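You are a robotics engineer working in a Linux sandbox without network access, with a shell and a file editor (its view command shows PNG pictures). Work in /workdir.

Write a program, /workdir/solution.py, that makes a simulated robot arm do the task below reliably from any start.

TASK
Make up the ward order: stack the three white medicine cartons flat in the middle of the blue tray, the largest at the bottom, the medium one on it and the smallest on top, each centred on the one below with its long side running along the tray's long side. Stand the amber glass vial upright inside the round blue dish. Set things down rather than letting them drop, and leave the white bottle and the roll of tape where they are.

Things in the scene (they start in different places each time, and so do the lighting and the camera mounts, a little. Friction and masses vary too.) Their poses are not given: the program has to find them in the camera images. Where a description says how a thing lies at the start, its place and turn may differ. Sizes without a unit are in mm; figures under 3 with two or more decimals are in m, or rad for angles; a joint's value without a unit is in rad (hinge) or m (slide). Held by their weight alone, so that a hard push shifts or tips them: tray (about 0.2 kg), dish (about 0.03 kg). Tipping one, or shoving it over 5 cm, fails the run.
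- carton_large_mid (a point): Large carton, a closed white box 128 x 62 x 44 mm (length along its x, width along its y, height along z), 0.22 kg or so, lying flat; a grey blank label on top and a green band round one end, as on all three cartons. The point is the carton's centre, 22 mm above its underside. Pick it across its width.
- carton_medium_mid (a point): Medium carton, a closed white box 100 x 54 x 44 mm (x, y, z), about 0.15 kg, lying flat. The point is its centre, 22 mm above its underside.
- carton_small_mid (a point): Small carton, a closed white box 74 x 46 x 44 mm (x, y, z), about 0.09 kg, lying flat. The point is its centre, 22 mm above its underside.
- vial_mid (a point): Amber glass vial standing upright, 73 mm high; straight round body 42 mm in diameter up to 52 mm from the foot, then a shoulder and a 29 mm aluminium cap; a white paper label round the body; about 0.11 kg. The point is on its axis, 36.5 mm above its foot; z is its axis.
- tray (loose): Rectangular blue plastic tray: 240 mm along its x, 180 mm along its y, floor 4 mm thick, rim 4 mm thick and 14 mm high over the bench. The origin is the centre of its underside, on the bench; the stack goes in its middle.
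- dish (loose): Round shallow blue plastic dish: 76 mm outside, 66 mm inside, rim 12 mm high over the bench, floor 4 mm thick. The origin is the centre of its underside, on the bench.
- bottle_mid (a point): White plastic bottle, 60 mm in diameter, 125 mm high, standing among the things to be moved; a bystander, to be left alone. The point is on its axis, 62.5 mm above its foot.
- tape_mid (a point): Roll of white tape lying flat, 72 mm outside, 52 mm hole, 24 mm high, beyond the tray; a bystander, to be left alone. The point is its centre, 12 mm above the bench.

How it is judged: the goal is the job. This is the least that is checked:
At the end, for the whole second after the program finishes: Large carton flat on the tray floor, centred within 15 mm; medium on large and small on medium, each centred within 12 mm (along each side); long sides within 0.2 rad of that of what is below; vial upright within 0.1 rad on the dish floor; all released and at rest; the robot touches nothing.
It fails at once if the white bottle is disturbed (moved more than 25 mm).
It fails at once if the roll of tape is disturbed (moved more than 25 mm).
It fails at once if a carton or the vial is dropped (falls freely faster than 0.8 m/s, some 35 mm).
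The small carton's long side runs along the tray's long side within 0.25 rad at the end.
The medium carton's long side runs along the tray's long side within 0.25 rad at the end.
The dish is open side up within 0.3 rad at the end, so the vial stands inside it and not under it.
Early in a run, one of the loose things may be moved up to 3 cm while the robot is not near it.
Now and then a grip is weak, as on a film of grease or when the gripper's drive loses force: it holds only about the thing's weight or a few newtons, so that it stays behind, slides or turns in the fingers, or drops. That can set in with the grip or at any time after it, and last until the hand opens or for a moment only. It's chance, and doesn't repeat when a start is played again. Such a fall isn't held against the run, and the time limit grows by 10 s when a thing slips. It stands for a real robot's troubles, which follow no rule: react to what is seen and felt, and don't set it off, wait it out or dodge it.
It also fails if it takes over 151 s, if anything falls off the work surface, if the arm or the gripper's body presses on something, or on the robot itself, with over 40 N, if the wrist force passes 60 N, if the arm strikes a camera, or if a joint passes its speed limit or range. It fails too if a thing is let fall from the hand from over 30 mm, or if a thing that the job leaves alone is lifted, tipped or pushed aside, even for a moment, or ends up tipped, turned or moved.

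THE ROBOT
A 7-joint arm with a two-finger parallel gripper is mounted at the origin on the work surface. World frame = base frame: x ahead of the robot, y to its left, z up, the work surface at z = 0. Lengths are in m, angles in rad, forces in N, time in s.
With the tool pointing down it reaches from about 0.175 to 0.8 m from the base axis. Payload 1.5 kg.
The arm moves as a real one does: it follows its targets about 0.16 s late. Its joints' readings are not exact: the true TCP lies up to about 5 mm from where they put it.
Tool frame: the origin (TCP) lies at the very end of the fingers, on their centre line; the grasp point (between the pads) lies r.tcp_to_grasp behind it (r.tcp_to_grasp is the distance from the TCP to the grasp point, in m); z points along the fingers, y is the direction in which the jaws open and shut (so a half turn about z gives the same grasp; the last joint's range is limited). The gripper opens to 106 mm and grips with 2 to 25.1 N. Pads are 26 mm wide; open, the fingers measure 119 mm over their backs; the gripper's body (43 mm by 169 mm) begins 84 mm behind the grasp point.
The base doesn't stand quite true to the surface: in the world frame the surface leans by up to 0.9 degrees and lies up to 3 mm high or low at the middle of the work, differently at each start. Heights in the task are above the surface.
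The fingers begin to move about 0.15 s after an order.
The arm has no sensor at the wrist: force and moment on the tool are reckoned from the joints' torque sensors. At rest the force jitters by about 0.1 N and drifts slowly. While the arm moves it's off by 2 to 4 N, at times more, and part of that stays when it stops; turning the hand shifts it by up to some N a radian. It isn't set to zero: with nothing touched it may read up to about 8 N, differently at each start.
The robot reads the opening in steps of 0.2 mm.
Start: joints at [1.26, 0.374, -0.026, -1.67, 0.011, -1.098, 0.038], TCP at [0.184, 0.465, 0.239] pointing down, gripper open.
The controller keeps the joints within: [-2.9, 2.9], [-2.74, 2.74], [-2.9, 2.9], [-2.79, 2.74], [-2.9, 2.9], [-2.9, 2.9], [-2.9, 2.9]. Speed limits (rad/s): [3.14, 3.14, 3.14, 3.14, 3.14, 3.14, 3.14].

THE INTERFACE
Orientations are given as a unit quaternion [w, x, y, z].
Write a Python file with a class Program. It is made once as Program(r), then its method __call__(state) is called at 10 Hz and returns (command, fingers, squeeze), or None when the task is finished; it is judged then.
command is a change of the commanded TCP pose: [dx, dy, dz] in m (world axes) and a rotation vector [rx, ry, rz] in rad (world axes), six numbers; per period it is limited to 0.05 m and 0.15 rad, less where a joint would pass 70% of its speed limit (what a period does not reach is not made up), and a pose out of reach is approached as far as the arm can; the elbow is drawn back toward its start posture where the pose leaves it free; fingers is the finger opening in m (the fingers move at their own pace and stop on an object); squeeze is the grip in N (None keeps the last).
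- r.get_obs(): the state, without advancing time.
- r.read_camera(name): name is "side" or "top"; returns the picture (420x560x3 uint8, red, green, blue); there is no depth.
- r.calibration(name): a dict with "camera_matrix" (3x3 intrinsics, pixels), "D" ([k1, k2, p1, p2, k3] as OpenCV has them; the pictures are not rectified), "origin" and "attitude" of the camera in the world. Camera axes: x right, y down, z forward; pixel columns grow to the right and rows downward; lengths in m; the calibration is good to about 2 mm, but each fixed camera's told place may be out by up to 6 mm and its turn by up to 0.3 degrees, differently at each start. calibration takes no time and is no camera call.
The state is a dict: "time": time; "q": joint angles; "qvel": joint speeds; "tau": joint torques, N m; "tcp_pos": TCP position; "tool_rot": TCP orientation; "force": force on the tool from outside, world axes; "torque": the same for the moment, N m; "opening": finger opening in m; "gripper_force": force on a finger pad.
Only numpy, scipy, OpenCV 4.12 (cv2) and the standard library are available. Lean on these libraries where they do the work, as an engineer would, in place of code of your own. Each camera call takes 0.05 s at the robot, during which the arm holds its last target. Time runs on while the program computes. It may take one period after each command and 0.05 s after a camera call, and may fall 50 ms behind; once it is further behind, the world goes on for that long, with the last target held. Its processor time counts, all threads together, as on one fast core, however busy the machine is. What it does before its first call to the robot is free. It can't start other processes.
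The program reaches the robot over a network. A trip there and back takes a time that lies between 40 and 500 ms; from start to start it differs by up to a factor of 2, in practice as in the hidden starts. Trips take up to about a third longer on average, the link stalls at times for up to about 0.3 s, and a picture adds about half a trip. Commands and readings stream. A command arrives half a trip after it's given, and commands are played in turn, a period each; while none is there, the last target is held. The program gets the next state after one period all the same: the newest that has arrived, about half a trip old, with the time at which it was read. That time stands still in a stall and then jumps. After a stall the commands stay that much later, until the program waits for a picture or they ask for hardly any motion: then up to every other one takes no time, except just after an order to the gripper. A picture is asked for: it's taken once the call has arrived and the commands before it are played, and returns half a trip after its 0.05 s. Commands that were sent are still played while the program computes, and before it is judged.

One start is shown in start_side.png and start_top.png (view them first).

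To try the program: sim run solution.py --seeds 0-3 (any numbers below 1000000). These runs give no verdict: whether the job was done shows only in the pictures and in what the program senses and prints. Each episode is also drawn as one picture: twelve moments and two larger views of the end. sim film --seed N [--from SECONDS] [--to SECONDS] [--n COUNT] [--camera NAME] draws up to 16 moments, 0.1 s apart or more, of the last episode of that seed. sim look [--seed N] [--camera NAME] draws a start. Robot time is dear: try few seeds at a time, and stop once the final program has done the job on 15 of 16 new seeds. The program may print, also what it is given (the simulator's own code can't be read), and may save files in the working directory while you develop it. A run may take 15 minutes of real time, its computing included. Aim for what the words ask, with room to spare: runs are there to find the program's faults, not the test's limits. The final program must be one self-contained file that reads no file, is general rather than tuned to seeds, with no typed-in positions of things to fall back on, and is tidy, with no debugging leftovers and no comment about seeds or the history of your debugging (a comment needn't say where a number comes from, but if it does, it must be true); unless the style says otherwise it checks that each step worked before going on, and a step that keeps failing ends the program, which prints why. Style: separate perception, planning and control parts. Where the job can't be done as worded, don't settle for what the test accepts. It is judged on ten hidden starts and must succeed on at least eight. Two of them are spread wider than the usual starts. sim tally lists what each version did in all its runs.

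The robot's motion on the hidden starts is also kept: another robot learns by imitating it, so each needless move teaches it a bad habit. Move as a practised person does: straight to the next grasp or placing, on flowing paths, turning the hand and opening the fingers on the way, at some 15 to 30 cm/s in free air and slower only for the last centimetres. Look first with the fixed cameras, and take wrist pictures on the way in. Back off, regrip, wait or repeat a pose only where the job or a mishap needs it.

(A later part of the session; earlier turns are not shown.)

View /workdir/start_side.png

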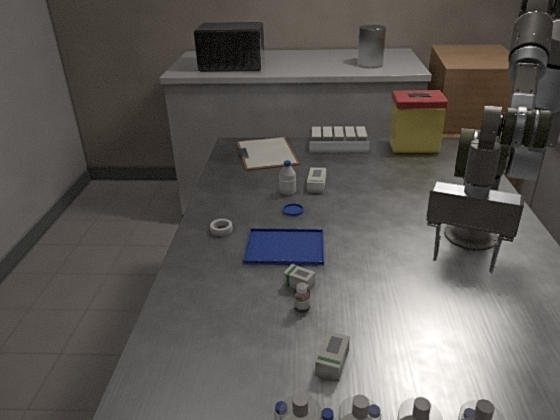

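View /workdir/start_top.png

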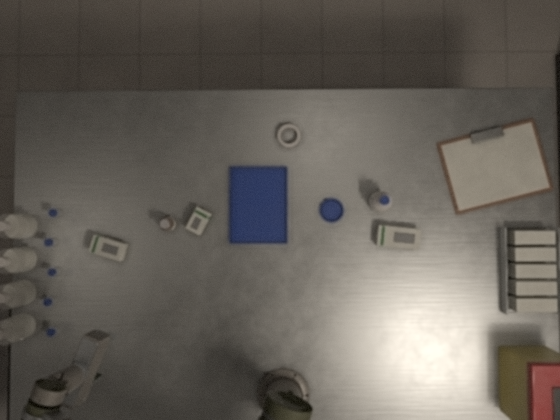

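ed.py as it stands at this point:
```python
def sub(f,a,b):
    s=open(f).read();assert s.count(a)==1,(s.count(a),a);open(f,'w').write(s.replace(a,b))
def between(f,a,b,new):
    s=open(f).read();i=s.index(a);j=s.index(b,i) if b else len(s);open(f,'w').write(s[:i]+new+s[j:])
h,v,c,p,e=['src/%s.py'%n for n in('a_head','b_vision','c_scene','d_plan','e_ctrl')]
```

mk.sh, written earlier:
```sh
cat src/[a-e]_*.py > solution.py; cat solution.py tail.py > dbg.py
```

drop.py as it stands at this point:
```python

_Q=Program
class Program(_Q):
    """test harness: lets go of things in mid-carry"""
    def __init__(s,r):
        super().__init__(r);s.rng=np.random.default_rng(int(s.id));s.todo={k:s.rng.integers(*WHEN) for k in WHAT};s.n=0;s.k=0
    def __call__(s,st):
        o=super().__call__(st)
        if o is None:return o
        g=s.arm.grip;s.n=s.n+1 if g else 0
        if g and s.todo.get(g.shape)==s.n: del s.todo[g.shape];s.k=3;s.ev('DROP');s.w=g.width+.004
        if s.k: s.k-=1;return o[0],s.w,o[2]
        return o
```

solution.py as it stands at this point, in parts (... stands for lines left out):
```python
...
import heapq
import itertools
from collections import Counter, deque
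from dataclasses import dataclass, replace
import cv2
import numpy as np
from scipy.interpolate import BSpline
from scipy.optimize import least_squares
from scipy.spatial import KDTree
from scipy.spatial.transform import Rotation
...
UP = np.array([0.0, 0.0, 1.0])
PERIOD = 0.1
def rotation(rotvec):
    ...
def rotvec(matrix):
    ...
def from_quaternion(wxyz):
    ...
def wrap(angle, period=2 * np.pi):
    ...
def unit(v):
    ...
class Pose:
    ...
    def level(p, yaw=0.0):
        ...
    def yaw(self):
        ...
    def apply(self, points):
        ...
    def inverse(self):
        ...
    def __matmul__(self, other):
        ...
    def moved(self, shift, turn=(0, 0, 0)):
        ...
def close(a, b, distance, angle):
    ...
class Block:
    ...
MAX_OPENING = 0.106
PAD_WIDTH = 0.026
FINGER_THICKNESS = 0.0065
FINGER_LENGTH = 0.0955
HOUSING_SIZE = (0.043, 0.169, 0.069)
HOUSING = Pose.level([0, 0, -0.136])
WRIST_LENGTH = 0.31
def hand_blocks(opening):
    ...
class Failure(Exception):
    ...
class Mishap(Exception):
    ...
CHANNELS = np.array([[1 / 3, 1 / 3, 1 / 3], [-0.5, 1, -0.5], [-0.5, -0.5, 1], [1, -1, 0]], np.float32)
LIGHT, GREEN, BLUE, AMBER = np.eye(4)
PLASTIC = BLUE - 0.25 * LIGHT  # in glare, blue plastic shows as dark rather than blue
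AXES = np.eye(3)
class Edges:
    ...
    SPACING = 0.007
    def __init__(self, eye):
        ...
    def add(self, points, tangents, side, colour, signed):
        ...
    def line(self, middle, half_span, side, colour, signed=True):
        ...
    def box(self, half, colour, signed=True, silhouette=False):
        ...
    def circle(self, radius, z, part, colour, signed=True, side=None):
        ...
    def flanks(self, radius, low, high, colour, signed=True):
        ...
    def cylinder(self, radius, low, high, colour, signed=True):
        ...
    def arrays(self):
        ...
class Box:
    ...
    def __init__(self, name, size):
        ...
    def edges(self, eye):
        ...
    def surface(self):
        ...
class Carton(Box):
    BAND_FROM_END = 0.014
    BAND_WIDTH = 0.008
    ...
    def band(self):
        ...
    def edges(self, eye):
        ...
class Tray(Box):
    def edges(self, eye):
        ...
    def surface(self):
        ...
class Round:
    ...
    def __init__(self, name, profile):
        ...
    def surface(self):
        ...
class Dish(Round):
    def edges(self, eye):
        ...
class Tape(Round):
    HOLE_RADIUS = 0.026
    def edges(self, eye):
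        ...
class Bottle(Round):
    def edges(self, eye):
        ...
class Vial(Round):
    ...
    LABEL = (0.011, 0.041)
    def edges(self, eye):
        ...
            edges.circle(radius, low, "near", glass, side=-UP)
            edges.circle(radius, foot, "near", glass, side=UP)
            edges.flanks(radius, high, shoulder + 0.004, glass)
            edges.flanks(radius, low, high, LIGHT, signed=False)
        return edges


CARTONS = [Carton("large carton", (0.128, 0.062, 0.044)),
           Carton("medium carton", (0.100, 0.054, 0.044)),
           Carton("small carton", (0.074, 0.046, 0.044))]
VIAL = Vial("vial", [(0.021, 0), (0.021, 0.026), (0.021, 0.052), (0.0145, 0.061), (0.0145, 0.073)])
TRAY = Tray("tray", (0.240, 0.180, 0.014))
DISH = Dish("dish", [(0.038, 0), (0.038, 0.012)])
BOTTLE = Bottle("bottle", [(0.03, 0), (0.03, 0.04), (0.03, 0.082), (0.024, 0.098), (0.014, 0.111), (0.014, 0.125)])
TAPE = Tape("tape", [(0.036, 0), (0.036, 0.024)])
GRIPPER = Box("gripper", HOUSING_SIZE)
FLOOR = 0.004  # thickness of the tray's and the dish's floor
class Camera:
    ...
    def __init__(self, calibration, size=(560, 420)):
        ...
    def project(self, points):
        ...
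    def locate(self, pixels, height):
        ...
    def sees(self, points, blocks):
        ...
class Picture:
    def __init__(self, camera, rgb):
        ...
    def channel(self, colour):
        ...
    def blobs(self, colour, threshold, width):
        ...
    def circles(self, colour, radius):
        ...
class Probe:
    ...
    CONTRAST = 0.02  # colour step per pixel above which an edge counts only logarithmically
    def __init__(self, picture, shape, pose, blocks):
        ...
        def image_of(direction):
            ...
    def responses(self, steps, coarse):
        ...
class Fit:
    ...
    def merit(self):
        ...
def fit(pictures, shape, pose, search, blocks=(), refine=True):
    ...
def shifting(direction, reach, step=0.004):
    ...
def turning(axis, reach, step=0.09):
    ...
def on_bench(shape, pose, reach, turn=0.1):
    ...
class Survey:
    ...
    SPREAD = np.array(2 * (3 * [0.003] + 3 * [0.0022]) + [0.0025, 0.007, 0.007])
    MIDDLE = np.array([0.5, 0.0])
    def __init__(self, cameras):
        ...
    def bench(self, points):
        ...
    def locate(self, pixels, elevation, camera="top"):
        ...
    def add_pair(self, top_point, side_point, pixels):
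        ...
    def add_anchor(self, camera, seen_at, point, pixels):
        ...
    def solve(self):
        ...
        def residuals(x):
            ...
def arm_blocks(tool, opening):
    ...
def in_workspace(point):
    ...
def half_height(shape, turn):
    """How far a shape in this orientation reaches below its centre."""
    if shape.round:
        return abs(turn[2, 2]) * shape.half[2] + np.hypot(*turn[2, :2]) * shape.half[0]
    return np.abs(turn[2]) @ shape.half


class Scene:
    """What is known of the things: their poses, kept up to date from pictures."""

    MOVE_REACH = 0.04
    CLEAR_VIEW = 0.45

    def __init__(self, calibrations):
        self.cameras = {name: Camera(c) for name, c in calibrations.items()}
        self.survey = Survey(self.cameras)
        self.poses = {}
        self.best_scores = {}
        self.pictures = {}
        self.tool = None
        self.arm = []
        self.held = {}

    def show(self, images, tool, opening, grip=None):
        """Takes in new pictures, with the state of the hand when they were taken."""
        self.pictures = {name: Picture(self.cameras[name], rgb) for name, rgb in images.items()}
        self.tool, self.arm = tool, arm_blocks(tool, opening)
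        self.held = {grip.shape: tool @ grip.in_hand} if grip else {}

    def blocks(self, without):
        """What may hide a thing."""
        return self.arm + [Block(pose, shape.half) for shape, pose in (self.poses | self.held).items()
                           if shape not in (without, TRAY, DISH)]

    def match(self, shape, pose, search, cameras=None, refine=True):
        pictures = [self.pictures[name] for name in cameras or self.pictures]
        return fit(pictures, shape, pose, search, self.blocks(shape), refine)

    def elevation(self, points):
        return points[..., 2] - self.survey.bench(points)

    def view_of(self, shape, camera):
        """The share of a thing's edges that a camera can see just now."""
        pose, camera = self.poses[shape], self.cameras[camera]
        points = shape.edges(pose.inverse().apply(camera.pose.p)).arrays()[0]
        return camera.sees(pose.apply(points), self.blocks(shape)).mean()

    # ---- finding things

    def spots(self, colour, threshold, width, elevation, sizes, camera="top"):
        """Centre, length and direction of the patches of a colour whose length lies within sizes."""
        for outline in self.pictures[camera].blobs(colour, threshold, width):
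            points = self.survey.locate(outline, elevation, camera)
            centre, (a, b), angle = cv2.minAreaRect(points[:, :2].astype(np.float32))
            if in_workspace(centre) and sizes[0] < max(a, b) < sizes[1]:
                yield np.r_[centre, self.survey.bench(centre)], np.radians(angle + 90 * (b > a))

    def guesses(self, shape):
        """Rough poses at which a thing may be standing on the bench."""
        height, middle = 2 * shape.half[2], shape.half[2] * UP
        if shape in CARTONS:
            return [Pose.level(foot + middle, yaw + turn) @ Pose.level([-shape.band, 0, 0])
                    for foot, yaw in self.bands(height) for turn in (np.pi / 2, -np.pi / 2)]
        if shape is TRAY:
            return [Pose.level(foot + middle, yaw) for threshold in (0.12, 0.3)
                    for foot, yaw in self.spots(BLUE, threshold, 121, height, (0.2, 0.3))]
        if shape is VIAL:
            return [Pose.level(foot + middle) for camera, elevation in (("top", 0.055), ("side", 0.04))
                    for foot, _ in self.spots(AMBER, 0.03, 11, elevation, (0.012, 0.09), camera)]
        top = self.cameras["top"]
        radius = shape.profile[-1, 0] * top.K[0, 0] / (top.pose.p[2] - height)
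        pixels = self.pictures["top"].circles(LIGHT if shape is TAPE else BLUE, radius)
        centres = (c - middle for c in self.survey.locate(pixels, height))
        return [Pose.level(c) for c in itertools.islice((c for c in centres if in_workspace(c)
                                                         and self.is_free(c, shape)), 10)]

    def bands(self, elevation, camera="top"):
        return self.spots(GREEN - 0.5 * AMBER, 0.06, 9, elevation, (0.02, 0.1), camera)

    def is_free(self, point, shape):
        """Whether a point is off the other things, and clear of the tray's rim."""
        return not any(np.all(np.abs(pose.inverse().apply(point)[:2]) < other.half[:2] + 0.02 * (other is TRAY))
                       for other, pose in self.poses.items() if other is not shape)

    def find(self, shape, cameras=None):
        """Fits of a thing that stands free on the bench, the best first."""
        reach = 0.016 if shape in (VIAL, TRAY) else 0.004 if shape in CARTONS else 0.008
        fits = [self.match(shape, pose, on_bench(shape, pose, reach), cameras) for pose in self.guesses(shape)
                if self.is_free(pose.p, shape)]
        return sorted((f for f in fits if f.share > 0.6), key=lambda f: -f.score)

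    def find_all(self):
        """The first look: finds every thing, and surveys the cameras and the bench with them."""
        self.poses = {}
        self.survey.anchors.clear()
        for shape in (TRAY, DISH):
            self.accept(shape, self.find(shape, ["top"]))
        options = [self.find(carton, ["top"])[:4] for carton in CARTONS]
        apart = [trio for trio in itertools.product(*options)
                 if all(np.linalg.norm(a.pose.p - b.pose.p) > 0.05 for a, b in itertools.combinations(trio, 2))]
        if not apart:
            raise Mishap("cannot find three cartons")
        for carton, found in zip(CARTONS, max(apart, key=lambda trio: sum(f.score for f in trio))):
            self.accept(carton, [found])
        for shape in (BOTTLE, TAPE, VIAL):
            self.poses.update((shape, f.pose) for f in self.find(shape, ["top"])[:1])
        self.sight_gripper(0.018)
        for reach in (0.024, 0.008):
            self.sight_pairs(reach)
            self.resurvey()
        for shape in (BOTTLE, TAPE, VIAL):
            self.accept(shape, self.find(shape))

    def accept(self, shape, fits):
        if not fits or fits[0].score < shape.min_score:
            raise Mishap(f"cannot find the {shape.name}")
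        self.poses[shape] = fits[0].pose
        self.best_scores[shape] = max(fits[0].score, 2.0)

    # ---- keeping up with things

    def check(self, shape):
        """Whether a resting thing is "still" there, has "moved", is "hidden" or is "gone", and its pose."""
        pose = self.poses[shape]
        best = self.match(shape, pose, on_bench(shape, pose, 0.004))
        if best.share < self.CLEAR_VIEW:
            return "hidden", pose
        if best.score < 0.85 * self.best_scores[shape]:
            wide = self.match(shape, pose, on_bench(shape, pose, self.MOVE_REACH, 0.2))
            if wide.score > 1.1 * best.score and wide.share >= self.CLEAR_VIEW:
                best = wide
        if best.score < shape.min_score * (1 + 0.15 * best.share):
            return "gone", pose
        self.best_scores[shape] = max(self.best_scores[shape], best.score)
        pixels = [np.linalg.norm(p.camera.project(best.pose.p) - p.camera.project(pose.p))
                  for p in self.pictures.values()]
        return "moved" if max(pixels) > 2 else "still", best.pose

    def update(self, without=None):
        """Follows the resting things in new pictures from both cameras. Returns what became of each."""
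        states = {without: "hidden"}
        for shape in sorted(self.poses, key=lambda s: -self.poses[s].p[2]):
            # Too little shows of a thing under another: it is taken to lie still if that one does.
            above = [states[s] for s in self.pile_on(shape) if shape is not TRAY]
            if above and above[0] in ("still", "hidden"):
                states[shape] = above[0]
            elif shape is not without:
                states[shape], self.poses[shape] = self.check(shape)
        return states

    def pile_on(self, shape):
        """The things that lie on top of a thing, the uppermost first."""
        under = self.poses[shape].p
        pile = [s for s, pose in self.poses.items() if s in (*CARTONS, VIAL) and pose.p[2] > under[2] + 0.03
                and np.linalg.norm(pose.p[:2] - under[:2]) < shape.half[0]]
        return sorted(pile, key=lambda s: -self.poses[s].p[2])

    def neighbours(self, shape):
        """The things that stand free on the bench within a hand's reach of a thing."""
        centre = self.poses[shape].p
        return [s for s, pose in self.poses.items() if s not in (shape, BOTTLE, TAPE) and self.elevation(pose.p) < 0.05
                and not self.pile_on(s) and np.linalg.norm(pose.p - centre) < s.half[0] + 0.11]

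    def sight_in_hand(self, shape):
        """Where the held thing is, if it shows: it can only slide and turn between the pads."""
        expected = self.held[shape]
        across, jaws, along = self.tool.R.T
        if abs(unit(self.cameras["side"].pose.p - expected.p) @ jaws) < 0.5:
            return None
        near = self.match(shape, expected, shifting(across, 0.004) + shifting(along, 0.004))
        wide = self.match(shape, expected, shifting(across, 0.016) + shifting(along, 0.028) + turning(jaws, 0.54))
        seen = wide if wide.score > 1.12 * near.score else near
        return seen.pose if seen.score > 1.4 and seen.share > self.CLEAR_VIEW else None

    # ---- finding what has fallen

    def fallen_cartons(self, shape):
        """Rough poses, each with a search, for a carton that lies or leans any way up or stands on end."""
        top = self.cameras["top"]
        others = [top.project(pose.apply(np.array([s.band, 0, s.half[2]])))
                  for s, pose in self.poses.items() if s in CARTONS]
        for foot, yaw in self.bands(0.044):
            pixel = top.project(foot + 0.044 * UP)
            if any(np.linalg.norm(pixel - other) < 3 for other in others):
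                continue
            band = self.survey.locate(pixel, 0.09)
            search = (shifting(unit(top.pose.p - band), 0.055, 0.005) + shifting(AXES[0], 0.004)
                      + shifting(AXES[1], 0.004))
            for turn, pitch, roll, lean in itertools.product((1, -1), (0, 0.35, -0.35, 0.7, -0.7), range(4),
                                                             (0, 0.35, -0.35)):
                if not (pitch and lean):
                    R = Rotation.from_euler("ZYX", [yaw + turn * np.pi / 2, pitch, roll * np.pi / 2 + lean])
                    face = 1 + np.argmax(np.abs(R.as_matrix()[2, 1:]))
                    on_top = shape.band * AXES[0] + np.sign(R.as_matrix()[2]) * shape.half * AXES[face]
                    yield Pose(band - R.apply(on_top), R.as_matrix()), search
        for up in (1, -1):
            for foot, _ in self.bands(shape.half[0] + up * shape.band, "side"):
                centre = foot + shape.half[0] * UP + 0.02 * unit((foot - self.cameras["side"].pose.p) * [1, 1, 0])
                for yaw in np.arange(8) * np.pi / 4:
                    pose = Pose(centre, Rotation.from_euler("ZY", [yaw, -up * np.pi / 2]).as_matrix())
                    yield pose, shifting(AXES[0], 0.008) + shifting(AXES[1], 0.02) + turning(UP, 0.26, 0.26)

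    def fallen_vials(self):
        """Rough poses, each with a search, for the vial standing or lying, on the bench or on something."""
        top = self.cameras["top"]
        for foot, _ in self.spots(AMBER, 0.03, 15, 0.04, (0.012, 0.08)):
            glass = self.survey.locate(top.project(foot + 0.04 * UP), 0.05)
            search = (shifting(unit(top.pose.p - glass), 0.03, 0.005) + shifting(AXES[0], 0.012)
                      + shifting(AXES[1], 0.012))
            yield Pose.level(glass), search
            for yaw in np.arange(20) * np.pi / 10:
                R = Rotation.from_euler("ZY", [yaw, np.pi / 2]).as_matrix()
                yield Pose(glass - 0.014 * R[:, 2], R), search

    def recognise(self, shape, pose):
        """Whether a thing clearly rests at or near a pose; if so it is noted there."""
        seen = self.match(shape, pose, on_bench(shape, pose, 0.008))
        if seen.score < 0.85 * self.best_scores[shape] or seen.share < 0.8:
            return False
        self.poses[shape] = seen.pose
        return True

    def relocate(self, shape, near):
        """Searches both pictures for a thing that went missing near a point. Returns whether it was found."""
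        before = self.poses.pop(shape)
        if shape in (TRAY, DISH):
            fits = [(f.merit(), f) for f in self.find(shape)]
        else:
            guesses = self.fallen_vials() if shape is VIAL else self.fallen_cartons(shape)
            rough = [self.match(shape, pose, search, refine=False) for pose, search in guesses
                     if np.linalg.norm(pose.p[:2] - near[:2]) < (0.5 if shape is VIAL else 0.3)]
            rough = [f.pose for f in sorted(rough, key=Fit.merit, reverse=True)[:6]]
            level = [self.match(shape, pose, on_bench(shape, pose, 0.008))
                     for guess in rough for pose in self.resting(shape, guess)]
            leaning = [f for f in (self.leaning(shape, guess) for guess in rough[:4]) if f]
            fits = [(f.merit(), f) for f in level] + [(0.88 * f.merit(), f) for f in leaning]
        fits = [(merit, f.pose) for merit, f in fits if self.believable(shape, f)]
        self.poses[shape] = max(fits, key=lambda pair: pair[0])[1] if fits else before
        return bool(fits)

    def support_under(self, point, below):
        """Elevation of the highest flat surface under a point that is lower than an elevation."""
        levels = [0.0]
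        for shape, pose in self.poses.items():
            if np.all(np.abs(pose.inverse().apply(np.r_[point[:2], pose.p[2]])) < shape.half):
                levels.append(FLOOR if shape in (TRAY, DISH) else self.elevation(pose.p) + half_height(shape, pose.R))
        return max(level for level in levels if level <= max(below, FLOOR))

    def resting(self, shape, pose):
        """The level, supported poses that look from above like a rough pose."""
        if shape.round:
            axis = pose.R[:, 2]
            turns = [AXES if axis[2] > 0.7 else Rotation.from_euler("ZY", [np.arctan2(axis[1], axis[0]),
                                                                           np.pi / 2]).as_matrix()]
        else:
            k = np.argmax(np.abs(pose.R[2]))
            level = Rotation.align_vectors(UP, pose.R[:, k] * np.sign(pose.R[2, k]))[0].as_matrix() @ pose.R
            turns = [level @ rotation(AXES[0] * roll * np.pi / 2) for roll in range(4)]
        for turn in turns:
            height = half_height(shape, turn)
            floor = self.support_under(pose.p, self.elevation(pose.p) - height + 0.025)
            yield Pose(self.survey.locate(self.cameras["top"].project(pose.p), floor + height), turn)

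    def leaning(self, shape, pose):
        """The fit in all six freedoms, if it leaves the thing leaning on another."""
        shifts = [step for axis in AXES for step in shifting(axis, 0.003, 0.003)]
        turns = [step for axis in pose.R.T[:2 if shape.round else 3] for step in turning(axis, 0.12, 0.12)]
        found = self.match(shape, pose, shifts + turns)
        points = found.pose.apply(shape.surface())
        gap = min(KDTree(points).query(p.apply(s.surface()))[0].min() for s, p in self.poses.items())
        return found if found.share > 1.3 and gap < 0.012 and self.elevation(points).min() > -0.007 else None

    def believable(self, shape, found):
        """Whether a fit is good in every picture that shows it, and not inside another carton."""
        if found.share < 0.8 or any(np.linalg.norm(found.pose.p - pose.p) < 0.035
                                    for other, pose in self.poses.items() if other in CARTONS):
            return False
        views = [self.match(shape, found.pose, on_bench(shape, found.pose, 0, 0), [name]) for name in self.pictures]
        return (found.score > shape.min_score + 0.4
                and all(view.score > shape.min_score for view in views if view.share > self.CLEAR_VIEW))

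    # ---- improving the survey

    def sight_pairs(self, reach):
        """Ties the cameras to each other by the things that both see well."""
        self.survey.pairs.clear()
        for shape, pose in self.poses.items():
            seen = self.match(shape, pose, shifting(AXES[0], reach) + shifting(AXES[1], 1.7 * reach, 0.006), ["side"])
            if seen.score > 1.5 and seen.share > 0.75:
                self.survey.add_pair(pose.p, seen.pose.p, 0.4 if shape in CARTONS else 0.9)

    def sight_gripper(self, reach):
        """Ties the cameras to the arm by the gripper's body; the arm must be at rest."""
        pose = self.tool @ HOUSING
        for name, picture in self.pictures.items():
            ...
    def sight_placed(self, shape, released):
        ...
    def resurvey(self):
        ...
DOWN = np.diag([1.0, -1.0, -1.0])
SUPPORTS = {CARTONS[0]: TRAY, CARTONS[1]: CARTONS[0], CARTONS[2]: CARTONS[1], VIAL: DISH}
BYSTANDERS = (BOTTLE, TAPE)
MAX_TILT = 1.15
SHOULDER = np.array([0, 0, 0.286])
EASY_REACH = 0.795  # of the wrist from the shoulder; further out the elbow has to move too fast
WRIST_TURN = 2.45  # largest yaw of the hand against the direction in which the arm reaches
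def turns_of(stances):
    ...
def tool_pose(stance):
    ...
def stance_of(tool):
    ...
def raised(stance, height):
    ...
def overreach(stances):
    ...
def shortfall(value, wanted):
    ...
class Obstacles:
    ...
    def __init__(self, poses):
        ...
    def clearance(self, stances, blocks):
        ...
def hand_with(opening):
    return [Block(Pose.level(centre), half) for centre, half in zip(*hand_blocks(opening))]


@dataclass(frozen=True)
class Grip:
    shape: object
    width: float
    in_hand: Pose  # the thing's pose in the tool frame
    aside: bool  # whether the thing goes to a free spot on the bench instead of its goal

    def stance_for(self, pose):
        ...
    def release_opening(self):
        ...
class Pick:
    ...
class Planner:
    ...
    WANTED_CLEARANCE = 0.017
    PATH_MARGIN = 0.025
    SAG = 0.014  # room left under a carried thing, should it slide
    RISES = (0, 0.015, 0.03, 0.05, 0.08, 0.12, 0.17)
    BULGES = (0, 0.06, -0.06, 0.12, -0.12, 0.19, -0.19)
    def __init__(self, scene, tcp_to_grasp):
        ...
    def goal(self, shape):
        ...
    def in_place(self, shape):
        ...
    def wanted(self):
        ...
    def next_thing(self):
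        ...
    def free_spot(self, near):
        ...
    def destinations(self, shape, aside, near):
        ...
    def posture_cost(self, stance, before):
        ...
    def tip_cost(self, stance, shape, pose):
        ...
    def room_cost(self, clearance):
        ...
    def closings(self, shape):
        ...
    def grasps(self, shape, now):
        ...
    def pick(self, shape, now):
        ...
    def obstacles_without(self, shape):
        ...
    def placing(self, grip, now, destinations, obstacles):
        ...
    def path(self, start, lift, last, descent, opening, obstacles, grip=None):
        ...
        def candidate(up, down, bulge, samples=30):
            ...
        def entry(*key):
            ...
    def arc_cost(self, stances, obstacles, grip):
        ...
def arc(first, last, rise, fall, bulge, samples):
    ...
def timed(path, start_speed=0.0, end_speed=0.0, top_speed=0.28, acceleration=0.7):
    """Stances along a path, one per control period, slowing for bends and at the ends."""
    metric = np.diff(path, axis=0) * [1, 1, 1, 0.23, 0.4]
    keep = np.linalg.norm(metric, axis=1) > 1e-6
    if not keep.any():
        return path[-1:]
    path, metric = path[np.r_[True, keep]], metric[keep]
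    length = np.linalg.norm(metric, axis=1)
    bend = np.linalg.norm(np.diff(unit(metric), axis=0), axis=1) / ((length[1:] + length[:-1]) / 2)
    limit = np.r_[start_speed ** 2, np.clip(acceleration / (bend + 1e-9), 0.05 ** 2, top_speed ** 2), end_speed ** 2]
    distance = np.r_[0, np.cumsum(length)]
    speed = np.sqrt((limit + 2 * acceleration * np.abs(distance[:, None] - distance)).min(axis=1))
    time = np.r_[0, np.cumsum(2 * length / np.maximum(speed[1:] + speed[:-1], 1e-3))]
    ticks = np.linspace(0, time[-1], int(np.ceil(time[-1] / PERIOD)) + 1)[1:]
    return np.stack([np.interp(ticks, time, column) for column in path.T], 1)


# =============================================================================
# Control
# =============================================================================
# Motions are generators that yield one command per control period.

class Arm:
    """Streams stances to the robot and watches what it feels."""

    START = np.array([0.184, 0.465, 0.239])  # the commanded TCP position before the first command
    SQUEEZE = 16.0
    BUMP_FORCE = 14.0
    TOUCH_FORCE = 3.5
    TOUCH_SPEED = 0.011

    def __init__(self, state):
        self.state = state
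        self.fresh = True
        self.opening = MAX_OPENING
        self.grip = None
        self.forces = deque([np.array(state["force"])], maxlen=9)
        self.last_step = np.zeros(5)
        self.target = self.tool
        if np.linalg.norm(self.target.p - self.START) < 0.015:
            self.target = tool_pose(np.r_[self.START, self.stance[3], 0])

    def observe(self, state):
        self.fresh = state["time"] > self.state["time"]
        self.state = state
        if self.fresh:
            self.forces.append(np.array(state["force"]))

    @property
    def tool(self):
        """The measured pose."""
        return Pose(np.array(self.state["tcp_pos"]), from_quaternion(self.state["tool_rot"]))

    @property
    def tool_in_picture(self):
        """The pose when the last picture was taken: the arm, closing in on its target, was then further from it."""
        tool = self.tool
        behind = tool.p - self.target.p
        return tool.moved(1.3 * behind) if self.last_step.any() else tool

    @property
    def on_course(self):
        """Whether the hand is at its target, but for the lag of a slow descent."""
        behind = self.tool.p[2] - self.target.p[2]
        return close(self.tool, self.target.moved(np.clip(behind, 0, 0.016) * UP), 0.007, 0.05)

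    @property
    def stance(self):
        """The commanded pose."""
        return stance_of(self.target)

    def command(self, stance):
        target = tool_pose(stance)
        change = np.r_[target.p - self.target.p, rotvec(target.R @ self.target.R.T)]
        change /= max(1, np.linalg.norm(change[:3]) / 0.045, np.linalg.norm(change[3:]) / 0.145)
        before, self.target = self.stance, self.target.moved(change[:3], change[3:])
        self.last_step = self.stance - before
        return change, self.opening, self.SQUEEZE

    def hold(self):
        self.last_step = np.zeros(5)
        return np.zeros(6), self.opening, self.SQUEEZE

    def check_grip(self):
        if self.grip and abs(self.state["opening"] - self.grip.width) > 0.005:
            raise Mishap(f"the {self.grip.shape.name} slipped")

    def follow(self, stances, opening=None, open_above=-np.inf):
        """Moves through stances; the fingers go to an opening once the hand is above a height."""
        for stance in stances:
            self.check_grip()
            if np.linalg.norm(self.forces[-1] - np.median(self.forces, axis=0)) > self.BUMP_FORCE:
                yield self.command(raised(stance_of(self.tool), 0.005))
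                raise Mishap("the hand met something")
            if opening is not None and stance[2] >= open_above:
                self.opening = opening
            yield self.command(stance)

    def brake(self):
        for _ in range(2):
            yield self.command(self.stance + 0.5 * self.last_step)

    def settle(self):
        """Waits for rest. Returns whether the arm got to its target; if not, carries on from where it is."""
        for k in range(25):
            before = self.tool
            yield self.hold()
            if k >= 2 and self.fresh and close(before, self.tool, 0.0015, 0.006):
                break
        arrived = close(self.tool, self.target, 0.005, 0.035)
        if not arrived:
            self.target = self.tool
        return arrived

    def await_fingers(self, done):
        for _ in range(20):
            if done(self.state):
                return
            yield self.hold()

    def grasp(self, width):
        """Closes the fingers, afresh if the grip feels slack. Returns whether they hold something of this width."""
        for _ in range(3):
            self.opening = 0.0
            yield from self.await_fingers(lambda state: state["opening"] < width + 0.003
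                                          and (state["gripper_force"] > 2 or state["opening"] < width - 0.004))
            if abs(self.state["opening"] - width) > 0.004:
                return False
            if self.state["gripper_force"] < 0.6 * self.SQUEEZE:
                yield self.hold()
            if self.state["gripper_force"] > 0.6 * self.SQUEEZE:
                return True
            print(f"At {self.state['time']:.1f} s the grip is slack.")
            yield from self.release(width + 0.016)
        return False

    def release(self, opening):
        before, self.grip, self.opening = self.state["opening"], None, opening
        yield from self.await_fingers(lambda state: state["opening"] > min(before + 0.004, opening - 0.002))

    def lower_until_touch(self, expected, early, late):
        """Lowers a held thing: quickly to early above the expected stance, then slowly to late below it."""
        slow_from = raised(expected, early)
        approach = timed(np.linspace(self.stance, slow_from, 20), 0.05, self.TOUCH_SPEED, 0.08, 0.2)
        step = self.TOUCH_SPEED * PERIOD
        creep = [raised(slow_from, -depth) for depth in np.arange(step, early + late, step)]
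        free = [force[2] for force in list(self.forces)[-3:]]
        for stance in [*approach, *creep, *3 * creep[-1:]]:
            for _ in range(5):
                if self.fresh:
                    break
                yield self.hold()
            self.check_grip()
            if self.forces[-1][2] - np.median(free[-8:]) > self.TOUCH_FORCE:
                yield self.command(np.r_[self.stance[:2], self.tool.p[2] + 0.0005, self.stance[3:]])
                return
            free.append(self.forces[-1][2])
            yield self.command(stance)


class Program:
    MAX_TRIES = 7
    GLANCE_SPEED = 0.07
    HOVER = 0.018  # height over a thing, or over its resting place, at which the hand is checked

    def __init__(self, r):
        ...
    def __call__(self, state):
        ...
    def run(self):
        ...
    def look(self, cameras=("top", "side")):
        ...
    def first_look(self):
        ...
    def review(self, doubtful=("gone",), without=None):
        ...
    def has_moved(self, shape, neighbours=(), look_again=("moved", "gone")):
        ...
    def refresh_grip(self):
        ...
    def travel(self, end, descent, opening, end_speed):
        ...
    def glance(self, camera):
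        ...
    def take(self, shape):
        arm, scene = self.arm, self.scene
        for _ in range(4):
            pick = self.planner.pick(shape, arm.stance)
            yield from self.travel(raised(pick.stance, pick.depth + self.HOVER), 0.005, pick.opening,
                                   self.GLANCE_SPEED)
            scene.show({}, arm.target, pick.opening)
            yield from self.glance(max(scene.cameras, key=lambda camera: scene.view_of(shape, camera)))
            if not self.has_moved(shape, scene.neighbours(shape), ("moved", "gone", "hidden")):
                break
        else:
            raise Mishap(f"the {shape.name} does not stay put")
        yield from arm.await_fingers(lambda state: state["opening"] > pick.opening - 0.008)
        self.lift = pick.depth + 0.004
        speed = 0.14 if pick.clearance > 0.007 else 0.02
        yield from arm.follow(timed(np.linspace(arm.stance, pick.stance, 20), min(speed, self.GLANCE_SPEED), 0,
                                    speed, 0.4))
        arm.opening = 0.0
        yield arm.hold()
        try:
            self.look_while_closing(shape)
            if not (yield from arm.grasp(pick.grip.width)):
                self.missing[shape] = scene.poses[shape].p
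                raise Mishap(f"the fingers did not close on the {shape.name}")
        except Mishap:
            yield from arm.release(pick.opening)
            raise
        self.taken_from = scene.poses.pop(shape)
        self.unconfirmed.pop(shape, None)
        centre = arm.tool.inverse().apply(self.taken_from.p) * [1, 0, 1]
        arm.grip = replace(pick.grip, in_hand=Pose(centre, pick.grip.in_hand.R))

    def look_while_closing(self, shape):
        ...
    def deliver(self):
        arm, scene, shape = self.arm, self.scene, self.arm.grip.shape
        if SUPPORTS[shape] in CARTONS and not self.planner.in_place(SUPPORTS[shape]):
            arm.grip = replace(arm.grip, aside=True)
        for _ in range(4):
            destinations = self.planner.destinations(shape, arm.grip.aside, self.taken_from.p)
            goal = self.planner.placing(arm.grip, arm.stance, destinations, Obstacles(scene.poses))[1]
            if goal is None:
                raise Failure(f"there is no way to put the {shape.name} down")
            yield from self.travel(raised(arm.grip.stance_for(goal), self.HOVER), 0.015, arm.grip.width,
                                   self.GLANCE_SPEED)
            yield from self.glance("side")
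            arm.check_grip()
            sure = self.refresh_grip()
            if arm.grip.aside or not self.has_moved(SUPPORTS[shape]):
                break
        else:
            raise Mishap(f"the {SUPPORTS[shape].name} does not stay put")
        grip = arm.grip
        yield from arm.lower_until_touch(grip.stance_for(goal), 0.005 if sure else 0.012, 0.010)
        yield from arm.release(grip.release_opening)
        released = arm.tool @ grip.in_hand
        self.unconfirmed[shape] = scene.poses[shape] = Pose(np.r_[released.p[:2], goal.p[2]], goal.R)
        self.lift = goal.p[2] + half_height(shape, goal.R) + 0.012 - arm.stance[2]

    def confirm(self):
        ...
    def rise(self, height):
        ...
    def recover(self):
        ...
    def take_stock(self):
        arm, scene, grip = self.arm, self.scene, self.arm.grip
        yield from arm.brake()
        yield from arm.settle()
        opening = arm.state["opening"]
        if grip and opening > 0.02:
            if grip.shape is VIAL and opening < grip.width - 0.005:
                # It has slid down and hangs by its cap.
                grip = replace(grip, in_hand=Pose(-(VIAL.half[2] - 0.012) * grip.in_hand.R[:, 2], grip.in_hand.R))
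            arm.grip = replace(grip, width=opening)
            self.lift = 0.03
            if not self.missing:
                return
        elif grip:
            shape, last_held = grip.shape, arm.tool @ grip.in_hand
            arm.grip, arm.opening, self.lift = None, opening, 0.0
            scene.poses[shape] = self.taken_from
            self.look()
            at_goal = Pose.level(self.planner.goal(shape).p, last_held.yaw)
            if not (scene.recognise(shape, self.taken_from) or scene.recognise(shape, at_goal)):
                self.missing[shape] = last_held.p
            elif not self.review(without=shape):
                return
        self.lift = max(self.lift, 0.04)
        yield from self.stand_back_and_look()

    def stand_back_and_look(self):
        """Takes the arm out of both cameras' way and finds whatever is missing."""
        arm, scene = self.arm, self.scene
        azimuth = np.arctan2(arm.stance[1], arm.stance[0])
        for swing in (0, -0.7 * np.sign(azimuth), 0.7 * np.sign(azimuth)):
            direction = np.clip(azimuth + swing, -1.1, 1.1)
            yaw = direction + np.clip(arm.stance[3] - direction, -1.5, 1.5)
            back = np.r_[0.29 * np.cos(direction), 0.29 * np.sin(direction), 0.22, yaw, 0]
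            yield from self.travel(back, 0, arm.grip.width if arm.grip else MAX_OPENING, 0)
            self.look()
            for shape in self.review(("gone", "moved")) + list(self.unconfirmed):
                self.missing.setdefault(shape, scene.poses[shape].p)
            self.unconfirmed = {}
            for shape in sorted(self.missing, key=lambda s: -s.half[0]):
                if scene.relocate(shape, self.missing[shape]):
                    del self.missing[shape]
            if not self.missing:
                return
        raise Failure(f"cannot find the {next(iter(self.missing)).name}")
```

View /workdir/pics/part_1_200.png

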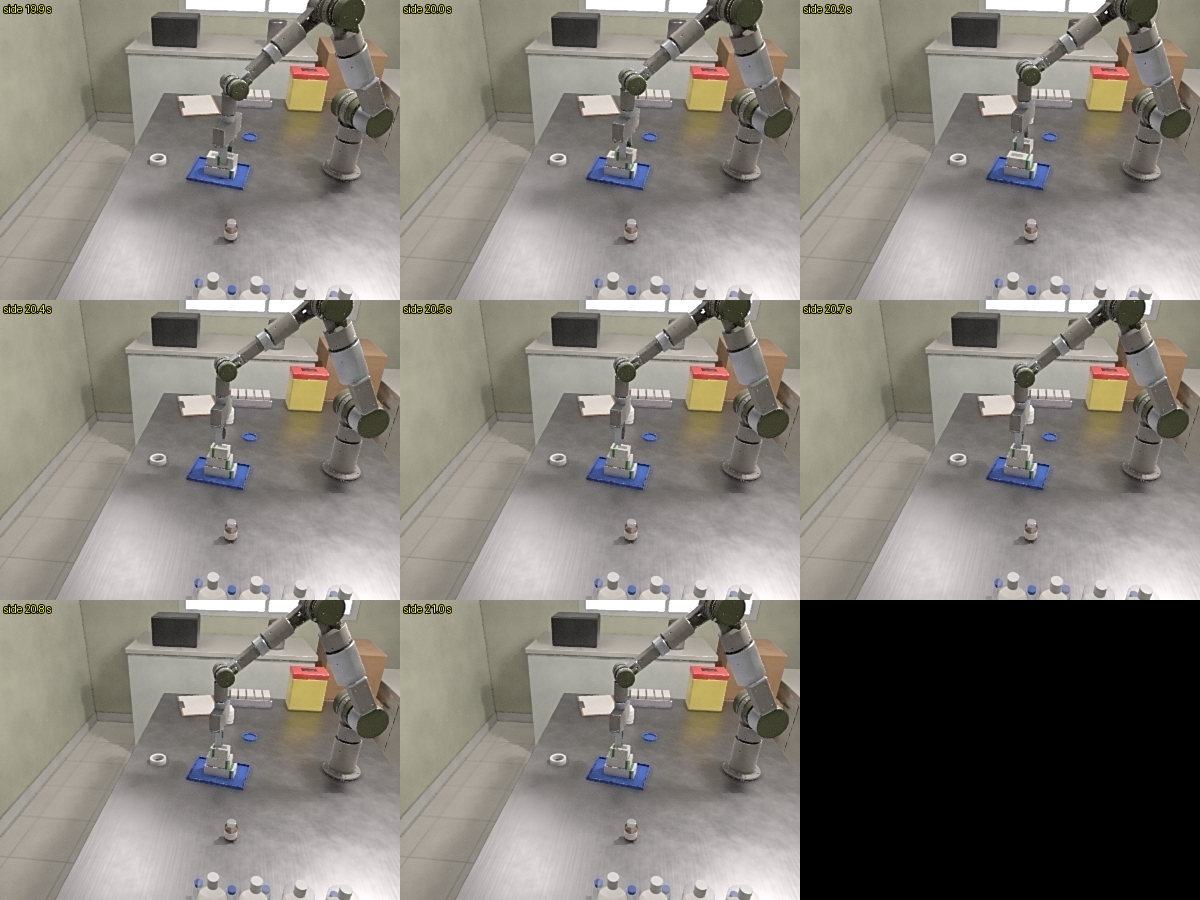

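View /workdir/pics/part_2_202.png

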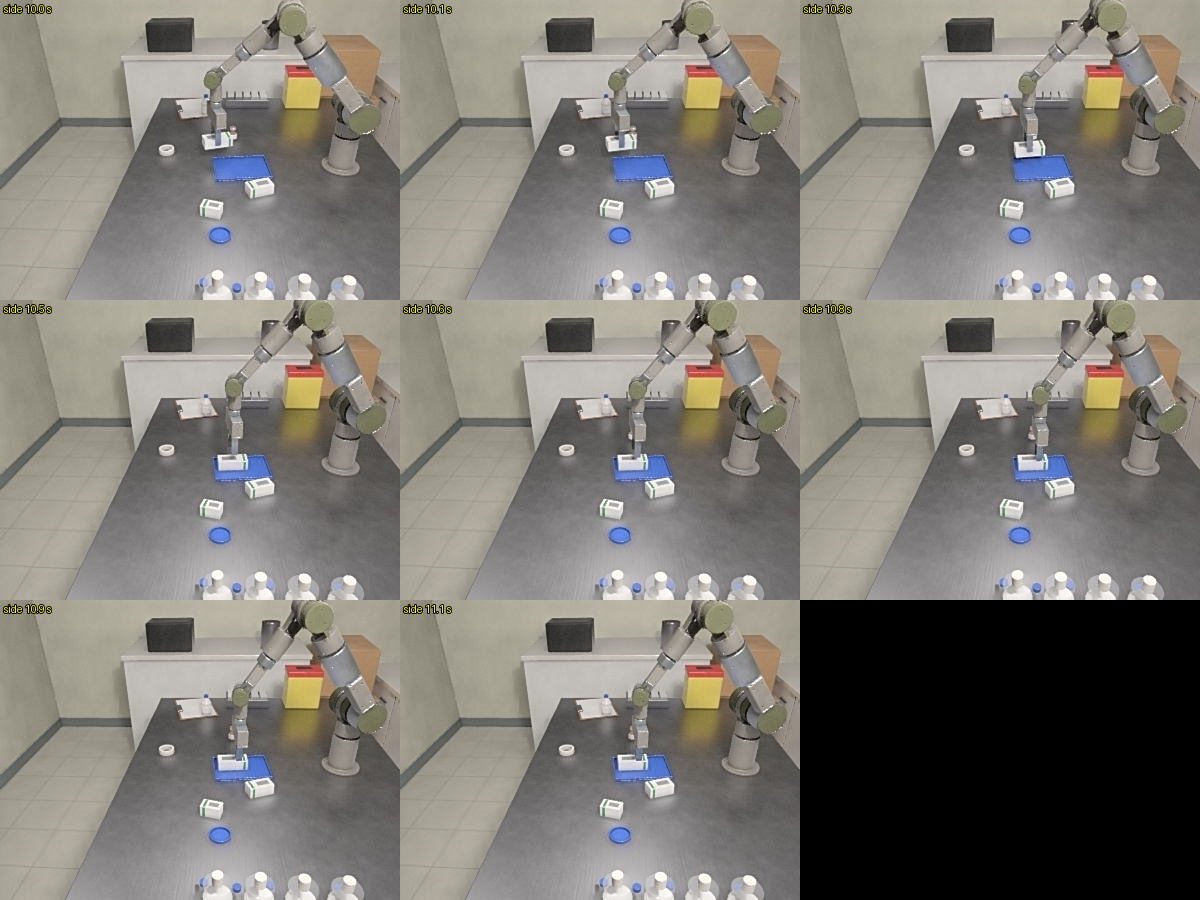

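```bash
cd /workdir; python3 - <<'E'
from ed import *
between(c,'    def believable','    # ---- improving','''    def believable(self, shape, found):
        """Whether a fit is good in every picture that shows it, and is not made of other things' edges."""
        if found.share < 0.8 or found.score < shape.min_score + 0.3:
            return False
        if shape not in (TRAY, DISH):
            core = found.pose.apply(0.65 * shape.surface())
            if any(np.all(np.abs(pose.inverse().apply(core)) < other.half, axis=1).any()
                   for other, pose in self.poses.items() if other in CARTONS):
                return False
            top = self.pictures["top"]
            blue = top.channel(BLUE)
            pixels = top.camera.project(core).astype(np.float32)[None]
            if np.mean(cv2.remap(blue - np.median(blue), pixels, None, cv2.INTER_LINEAR) > 0.2) > 0.2:
                return False
        views = [self.match(shape, found.pose, on_bench(shape, found.pose, 0, 0), [name]) for name in self.pictures]
        return all(view.score > shape.min_score for view in views if view.share > self.CLEAR_VIEW)

''')
sub(c,'found.share > 1.3 and gap','found.share > 1.2 and gap')
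sub(c,'0.88 * f.merit()','0.92 * f.merit()')
sub(p,"instead of its goal\n","instead of its goal\n    slack: bool = False  # whether the grip is already known to have lost force\n")
between(e,'    def check_grip','    def follow','''    @property
    def slack(self):
        return self.state["gripper_force"] < 0.5 * self.SQUEEZE

    def check_grip(self):
        if self.grip and abs(self.state["opening"] - self.grip.width) > 0.005:
            raise Mishap(f"the {self.grip.shape.name} slipped")
        if self.grip and self.slack and not self.grip.slack:
            raise Mishap(f"the grip on the {self.grip.shape.name} went slack")

''')
between(e,'    def brake','    def settle','''    def halt(self):
        """Stops within two periods. A descent is undone at once: a fallen thing may lie below the fingers."""
        if self.last_step[2] < 0:
            step = self.last_step * [0.5, 0.5, 0, 0.5, 0.5]
            yield self.command(raised(self.stance + step, max(0, self.tool.p[2] + 0.004 - self.stance[2])))
        for _ in range(2):
            yield self.command(self.stance + self.last_step * [0.5, 0.5, 0, 0.5, 0.5])

''')
sub(e,'arm.brake()','arm.halt()')
between(e,'    def grasp(self','    def release(self','''    def grasp(self, width, excess=0.004):
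        """Closes the fingers. Returns whether they hold something of a width, or up to excess more."""
        self.opening = 0.0
        yield from self.await_fingers(lambda state: state["opening"] < width - 0.004
                                      or (state["opening"] < width + excess and state["gripper_force"] > 2))
        if self.slack:
            yield self.hold()
        return -0.004 < self.state["opening"] - width < excess

''')
sub(e,'''            if not (yield from arm.grasp(pick.grip.width)):
''','''            # A thing that leans on another may only square up in the fingers once it is lifted.
            if not (yield from arm.grasp(pick.grip.width, 0.004 if scene.poses[shape].R[2, 2] > 0.999 else 0.012)):
''')
sub(e,'arm.grip = replace(pick.grip, in_hand=Pose(centre, pick.grip.in_hand.R))','''arm.grip = replace(pick.grip, width=arm.state["opening"], in_hand=Pose(centre, pick.grip.in_hand.R))''')
between(e,'        if grip and opening > 0.02:','        elif grip:','''        if grip and opening > 0.02:
            rest = grip.stance_for(self.taken_from)
            if arm.slack and abs(opening - grip.width) < 0.003 and np.linalg.norm(arm.stance[:2] - rest[:2]) < 0.012:
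                return (yield from self.regrip(np.r_[arm.stance[:2], rest[2], arm.stance[3:]]))
            if grip.shape is VIAL and opening < grip.width - 0.005:
                # It has slid down and hangs by its cap.
                grip = replace(grip, in_hand=Pose(-(VIAL.half[2] - 0.012) * grip.in_hand.R[:, 2], grip.in_hand.R))
            arm.grip = replace(grip, width=opening, slack=arm.slack)
            self.lift = max(0.01, self.taken_from.p[2] + 0.04 - (arm.tool @ grip.in_hand).p[2])
            if not self.missing:
                return
''')
sub(e,'    def stand_back_and_look','''    def regrip(self, rest):
        """Sets a thing that has hardly left its place down again and takes a fresh hold of it."""
        arm, grip = self.arm, self.arm.grip
        arm.grip = replace(grip, slack=True)
        yield from arm.lower_until_touch(rest, 0.002, 0.0)
        self.scene.poses[grip.shape] = self.taken_from
        self.lift = grip.shape.half[2] + 0.015
        yield from arm.release(grip.width + 0.012)
        if arm.stance[2] > rest[2] + 0.002:
            yield from arm.follow(timed(np.linspace(arm.stance, rest, 20), top_speed=0.04))
        if not (yield from arm.grasp(grip.width)):
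            yield from arm.release(grip.release_opening)
            self.missing[grip.shape] = self.taken_from.p
            raise Mishap(f"the fingers did not close on the {grip.shape.name}")
        del self.scene.poses[grip.shape]
        arm.grip = replace(grip, slack=False)

    def stand_back_and_look''')
sub(e,'min(before + 0.004, opening - 0.002))','min(before + 0.004, opening - 0.002))')
sub(e,'''        creep = [raised(slow_from, -depth) for depth in np.arange(step, early + late, step)]
        free = [force[2] for force in list(self.forces)[-3:]]
        for stance in [*approach, *creep, *3 * creep[-1:]]:
''','''        creep = [raised(slow_from, -depth) for depth in np.arange(step, early + late + step, step)]
        free = [force[2] for force in list(self.forces)[-3:]]
        for stance in [*approach, *creep, *2 * creep[-1:]]:
''')
sub(e,'''        slow_from = raised(expected, early)
''','''        early = np.clip(self.stance[2] - expected[2], 0.001, early)
        slow_from = raised(expected, early)
''')
sub(e,'''    HOVER = 0.018  # height over a thing, or over its resting place, at which the hand is checked
''','''    HOVER = 0.018  # height of the finger tips over a thing when it is last checked
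    SET_DOWN = 0.024  # height of a held thing over its resting place when it is last checked
''')
sub(e,'raised(arm.grip.stance_for(goal), self.HOVER), 0.015','raised(arm.grip.stance_for(goal), self.SET_DOWN), 0.012')
sub('drop.py',"s.w=g.width+.004","s.w=g.width+.002")
E
sh mk.sh; cat > t11.py <<'E'
exec(open('rep.py').read())
for id,t,n in ((89437,17.5,'medium carton'),(89437,29,'medium carton'),(89437,53.3,'medium carton'),(40881,23.4,'medium carton'),(75008,9.9,'large carton'),(75008,58.7,'small carton'),(50861,63.1,'vial'),(50861,28.9,'medium carton')):
    cal,L,I=load(id);k=np.argmin([abs(i['t']-t) for i in I]);sc=scene(cal,I[k]);s=SH[n];sc.poses[s]=Pose.level([0,0,-1]);sc.update()
    b=sc.believable
    def bb(s,f):
        r=b(s,f)
        if f.merit()>60 and id!=50861:log.append((round(f.merit()),round(f.score,2),round(f.share,1),r,f.pose.p*1e3,f.pose.R[2]*100))
        return r
    sc.believable=bb;log=[]
    print(id,t,sc.relocate(s,sc.poses[TRAY].p*[1,1,0]+[0,-.15*(t==28.9),0]),sc.poses[s].p*1e3,sc.poses[s].R[2]*100)
    for l in sorted(log,key=lambda l:-l[0])[:5]:print('     ',*l)
E
python3 t11.py
```

```text
89437 17.5 True [ 487.5 -130.8   31.9] [   0. -100.   -0.]
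      305 2.2 1.7 True [ 489.9 -122.4   55.8] [-5.1 95.3 30. ]
      294 2.47 1.7 True [ 488.8 -133.4   41.3] [ -6.2 -17.9 -98.2]
      293 2.58 1.7 True [ 487.7 -130.8   31.9] [   0. -100.    0.]
      293 2.58 1.7 True [ 487.5 -130.8   31.9] [   0. -100.   -0.]
      279 2.4 1.7 True [ 487.7 -130.9   31.9] [  0. 100.   0.]
89437 29 False [    0.     0. -1000.] [  0.   0. 100.]
      186 1.87 1.9 False [425.4 -43.8  45.9] [99.8 -6.   2.9]
      183 1.94 2.0 False [431.7  -0.3  46.8] [99.1  3.1 12.7]
      163 1.82 2.0 False [433.4   2.5  54.2] [100.   0.   0.]
      163 1.82 2.0 False [433.4   2.5  54.2] [100.  -0.  -0.]
      159 1.72 1.9 False [424.4 -47.2  54.4] [100.   0.  -0.]
89437 53.3 False [    0.     0. -1000.] [  0.   0. 100.]
      189 1.98 2.0 False [431.3   0.6  47.4] [99.6 -3.2 -8.7]
      171 1.87 2.0 False [434.2   2.4  54.2] [100.   0.   0.]
      171 1.87 2.0 False [434.2   2.4  54.2] [100.   0.   0.]
      166 1.59 1.9 False [583.9 -57.7  47.2] [99.8 -4.4 -4.7]
      144 1.57 1.9 False [581.5 -56.2  55.4] [100.  -0.  -0.]
Traceback (most recent call last):
  File "/workdir/t11.py", line 10, in <module>
    print(id,t,sc.relocate(s,sc.poses[TRAY].p*[1,1,0]+[0,-.15*(t==28.9),0]),sc.poses[s].p*1e3,sc.poses[s].R[2]*100)
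               ~~~~~~~~~~~^^^^^^^^^^^^^^^^^^^^^^^^^^^^^^^^^^^^^^^^^^^^^^^^^
  File "<string>", line 756, in relocate
  File "<string>", line 708, in fallen_cartons
  File "<string>", line 578, in spots
KeyError: 'top'
```

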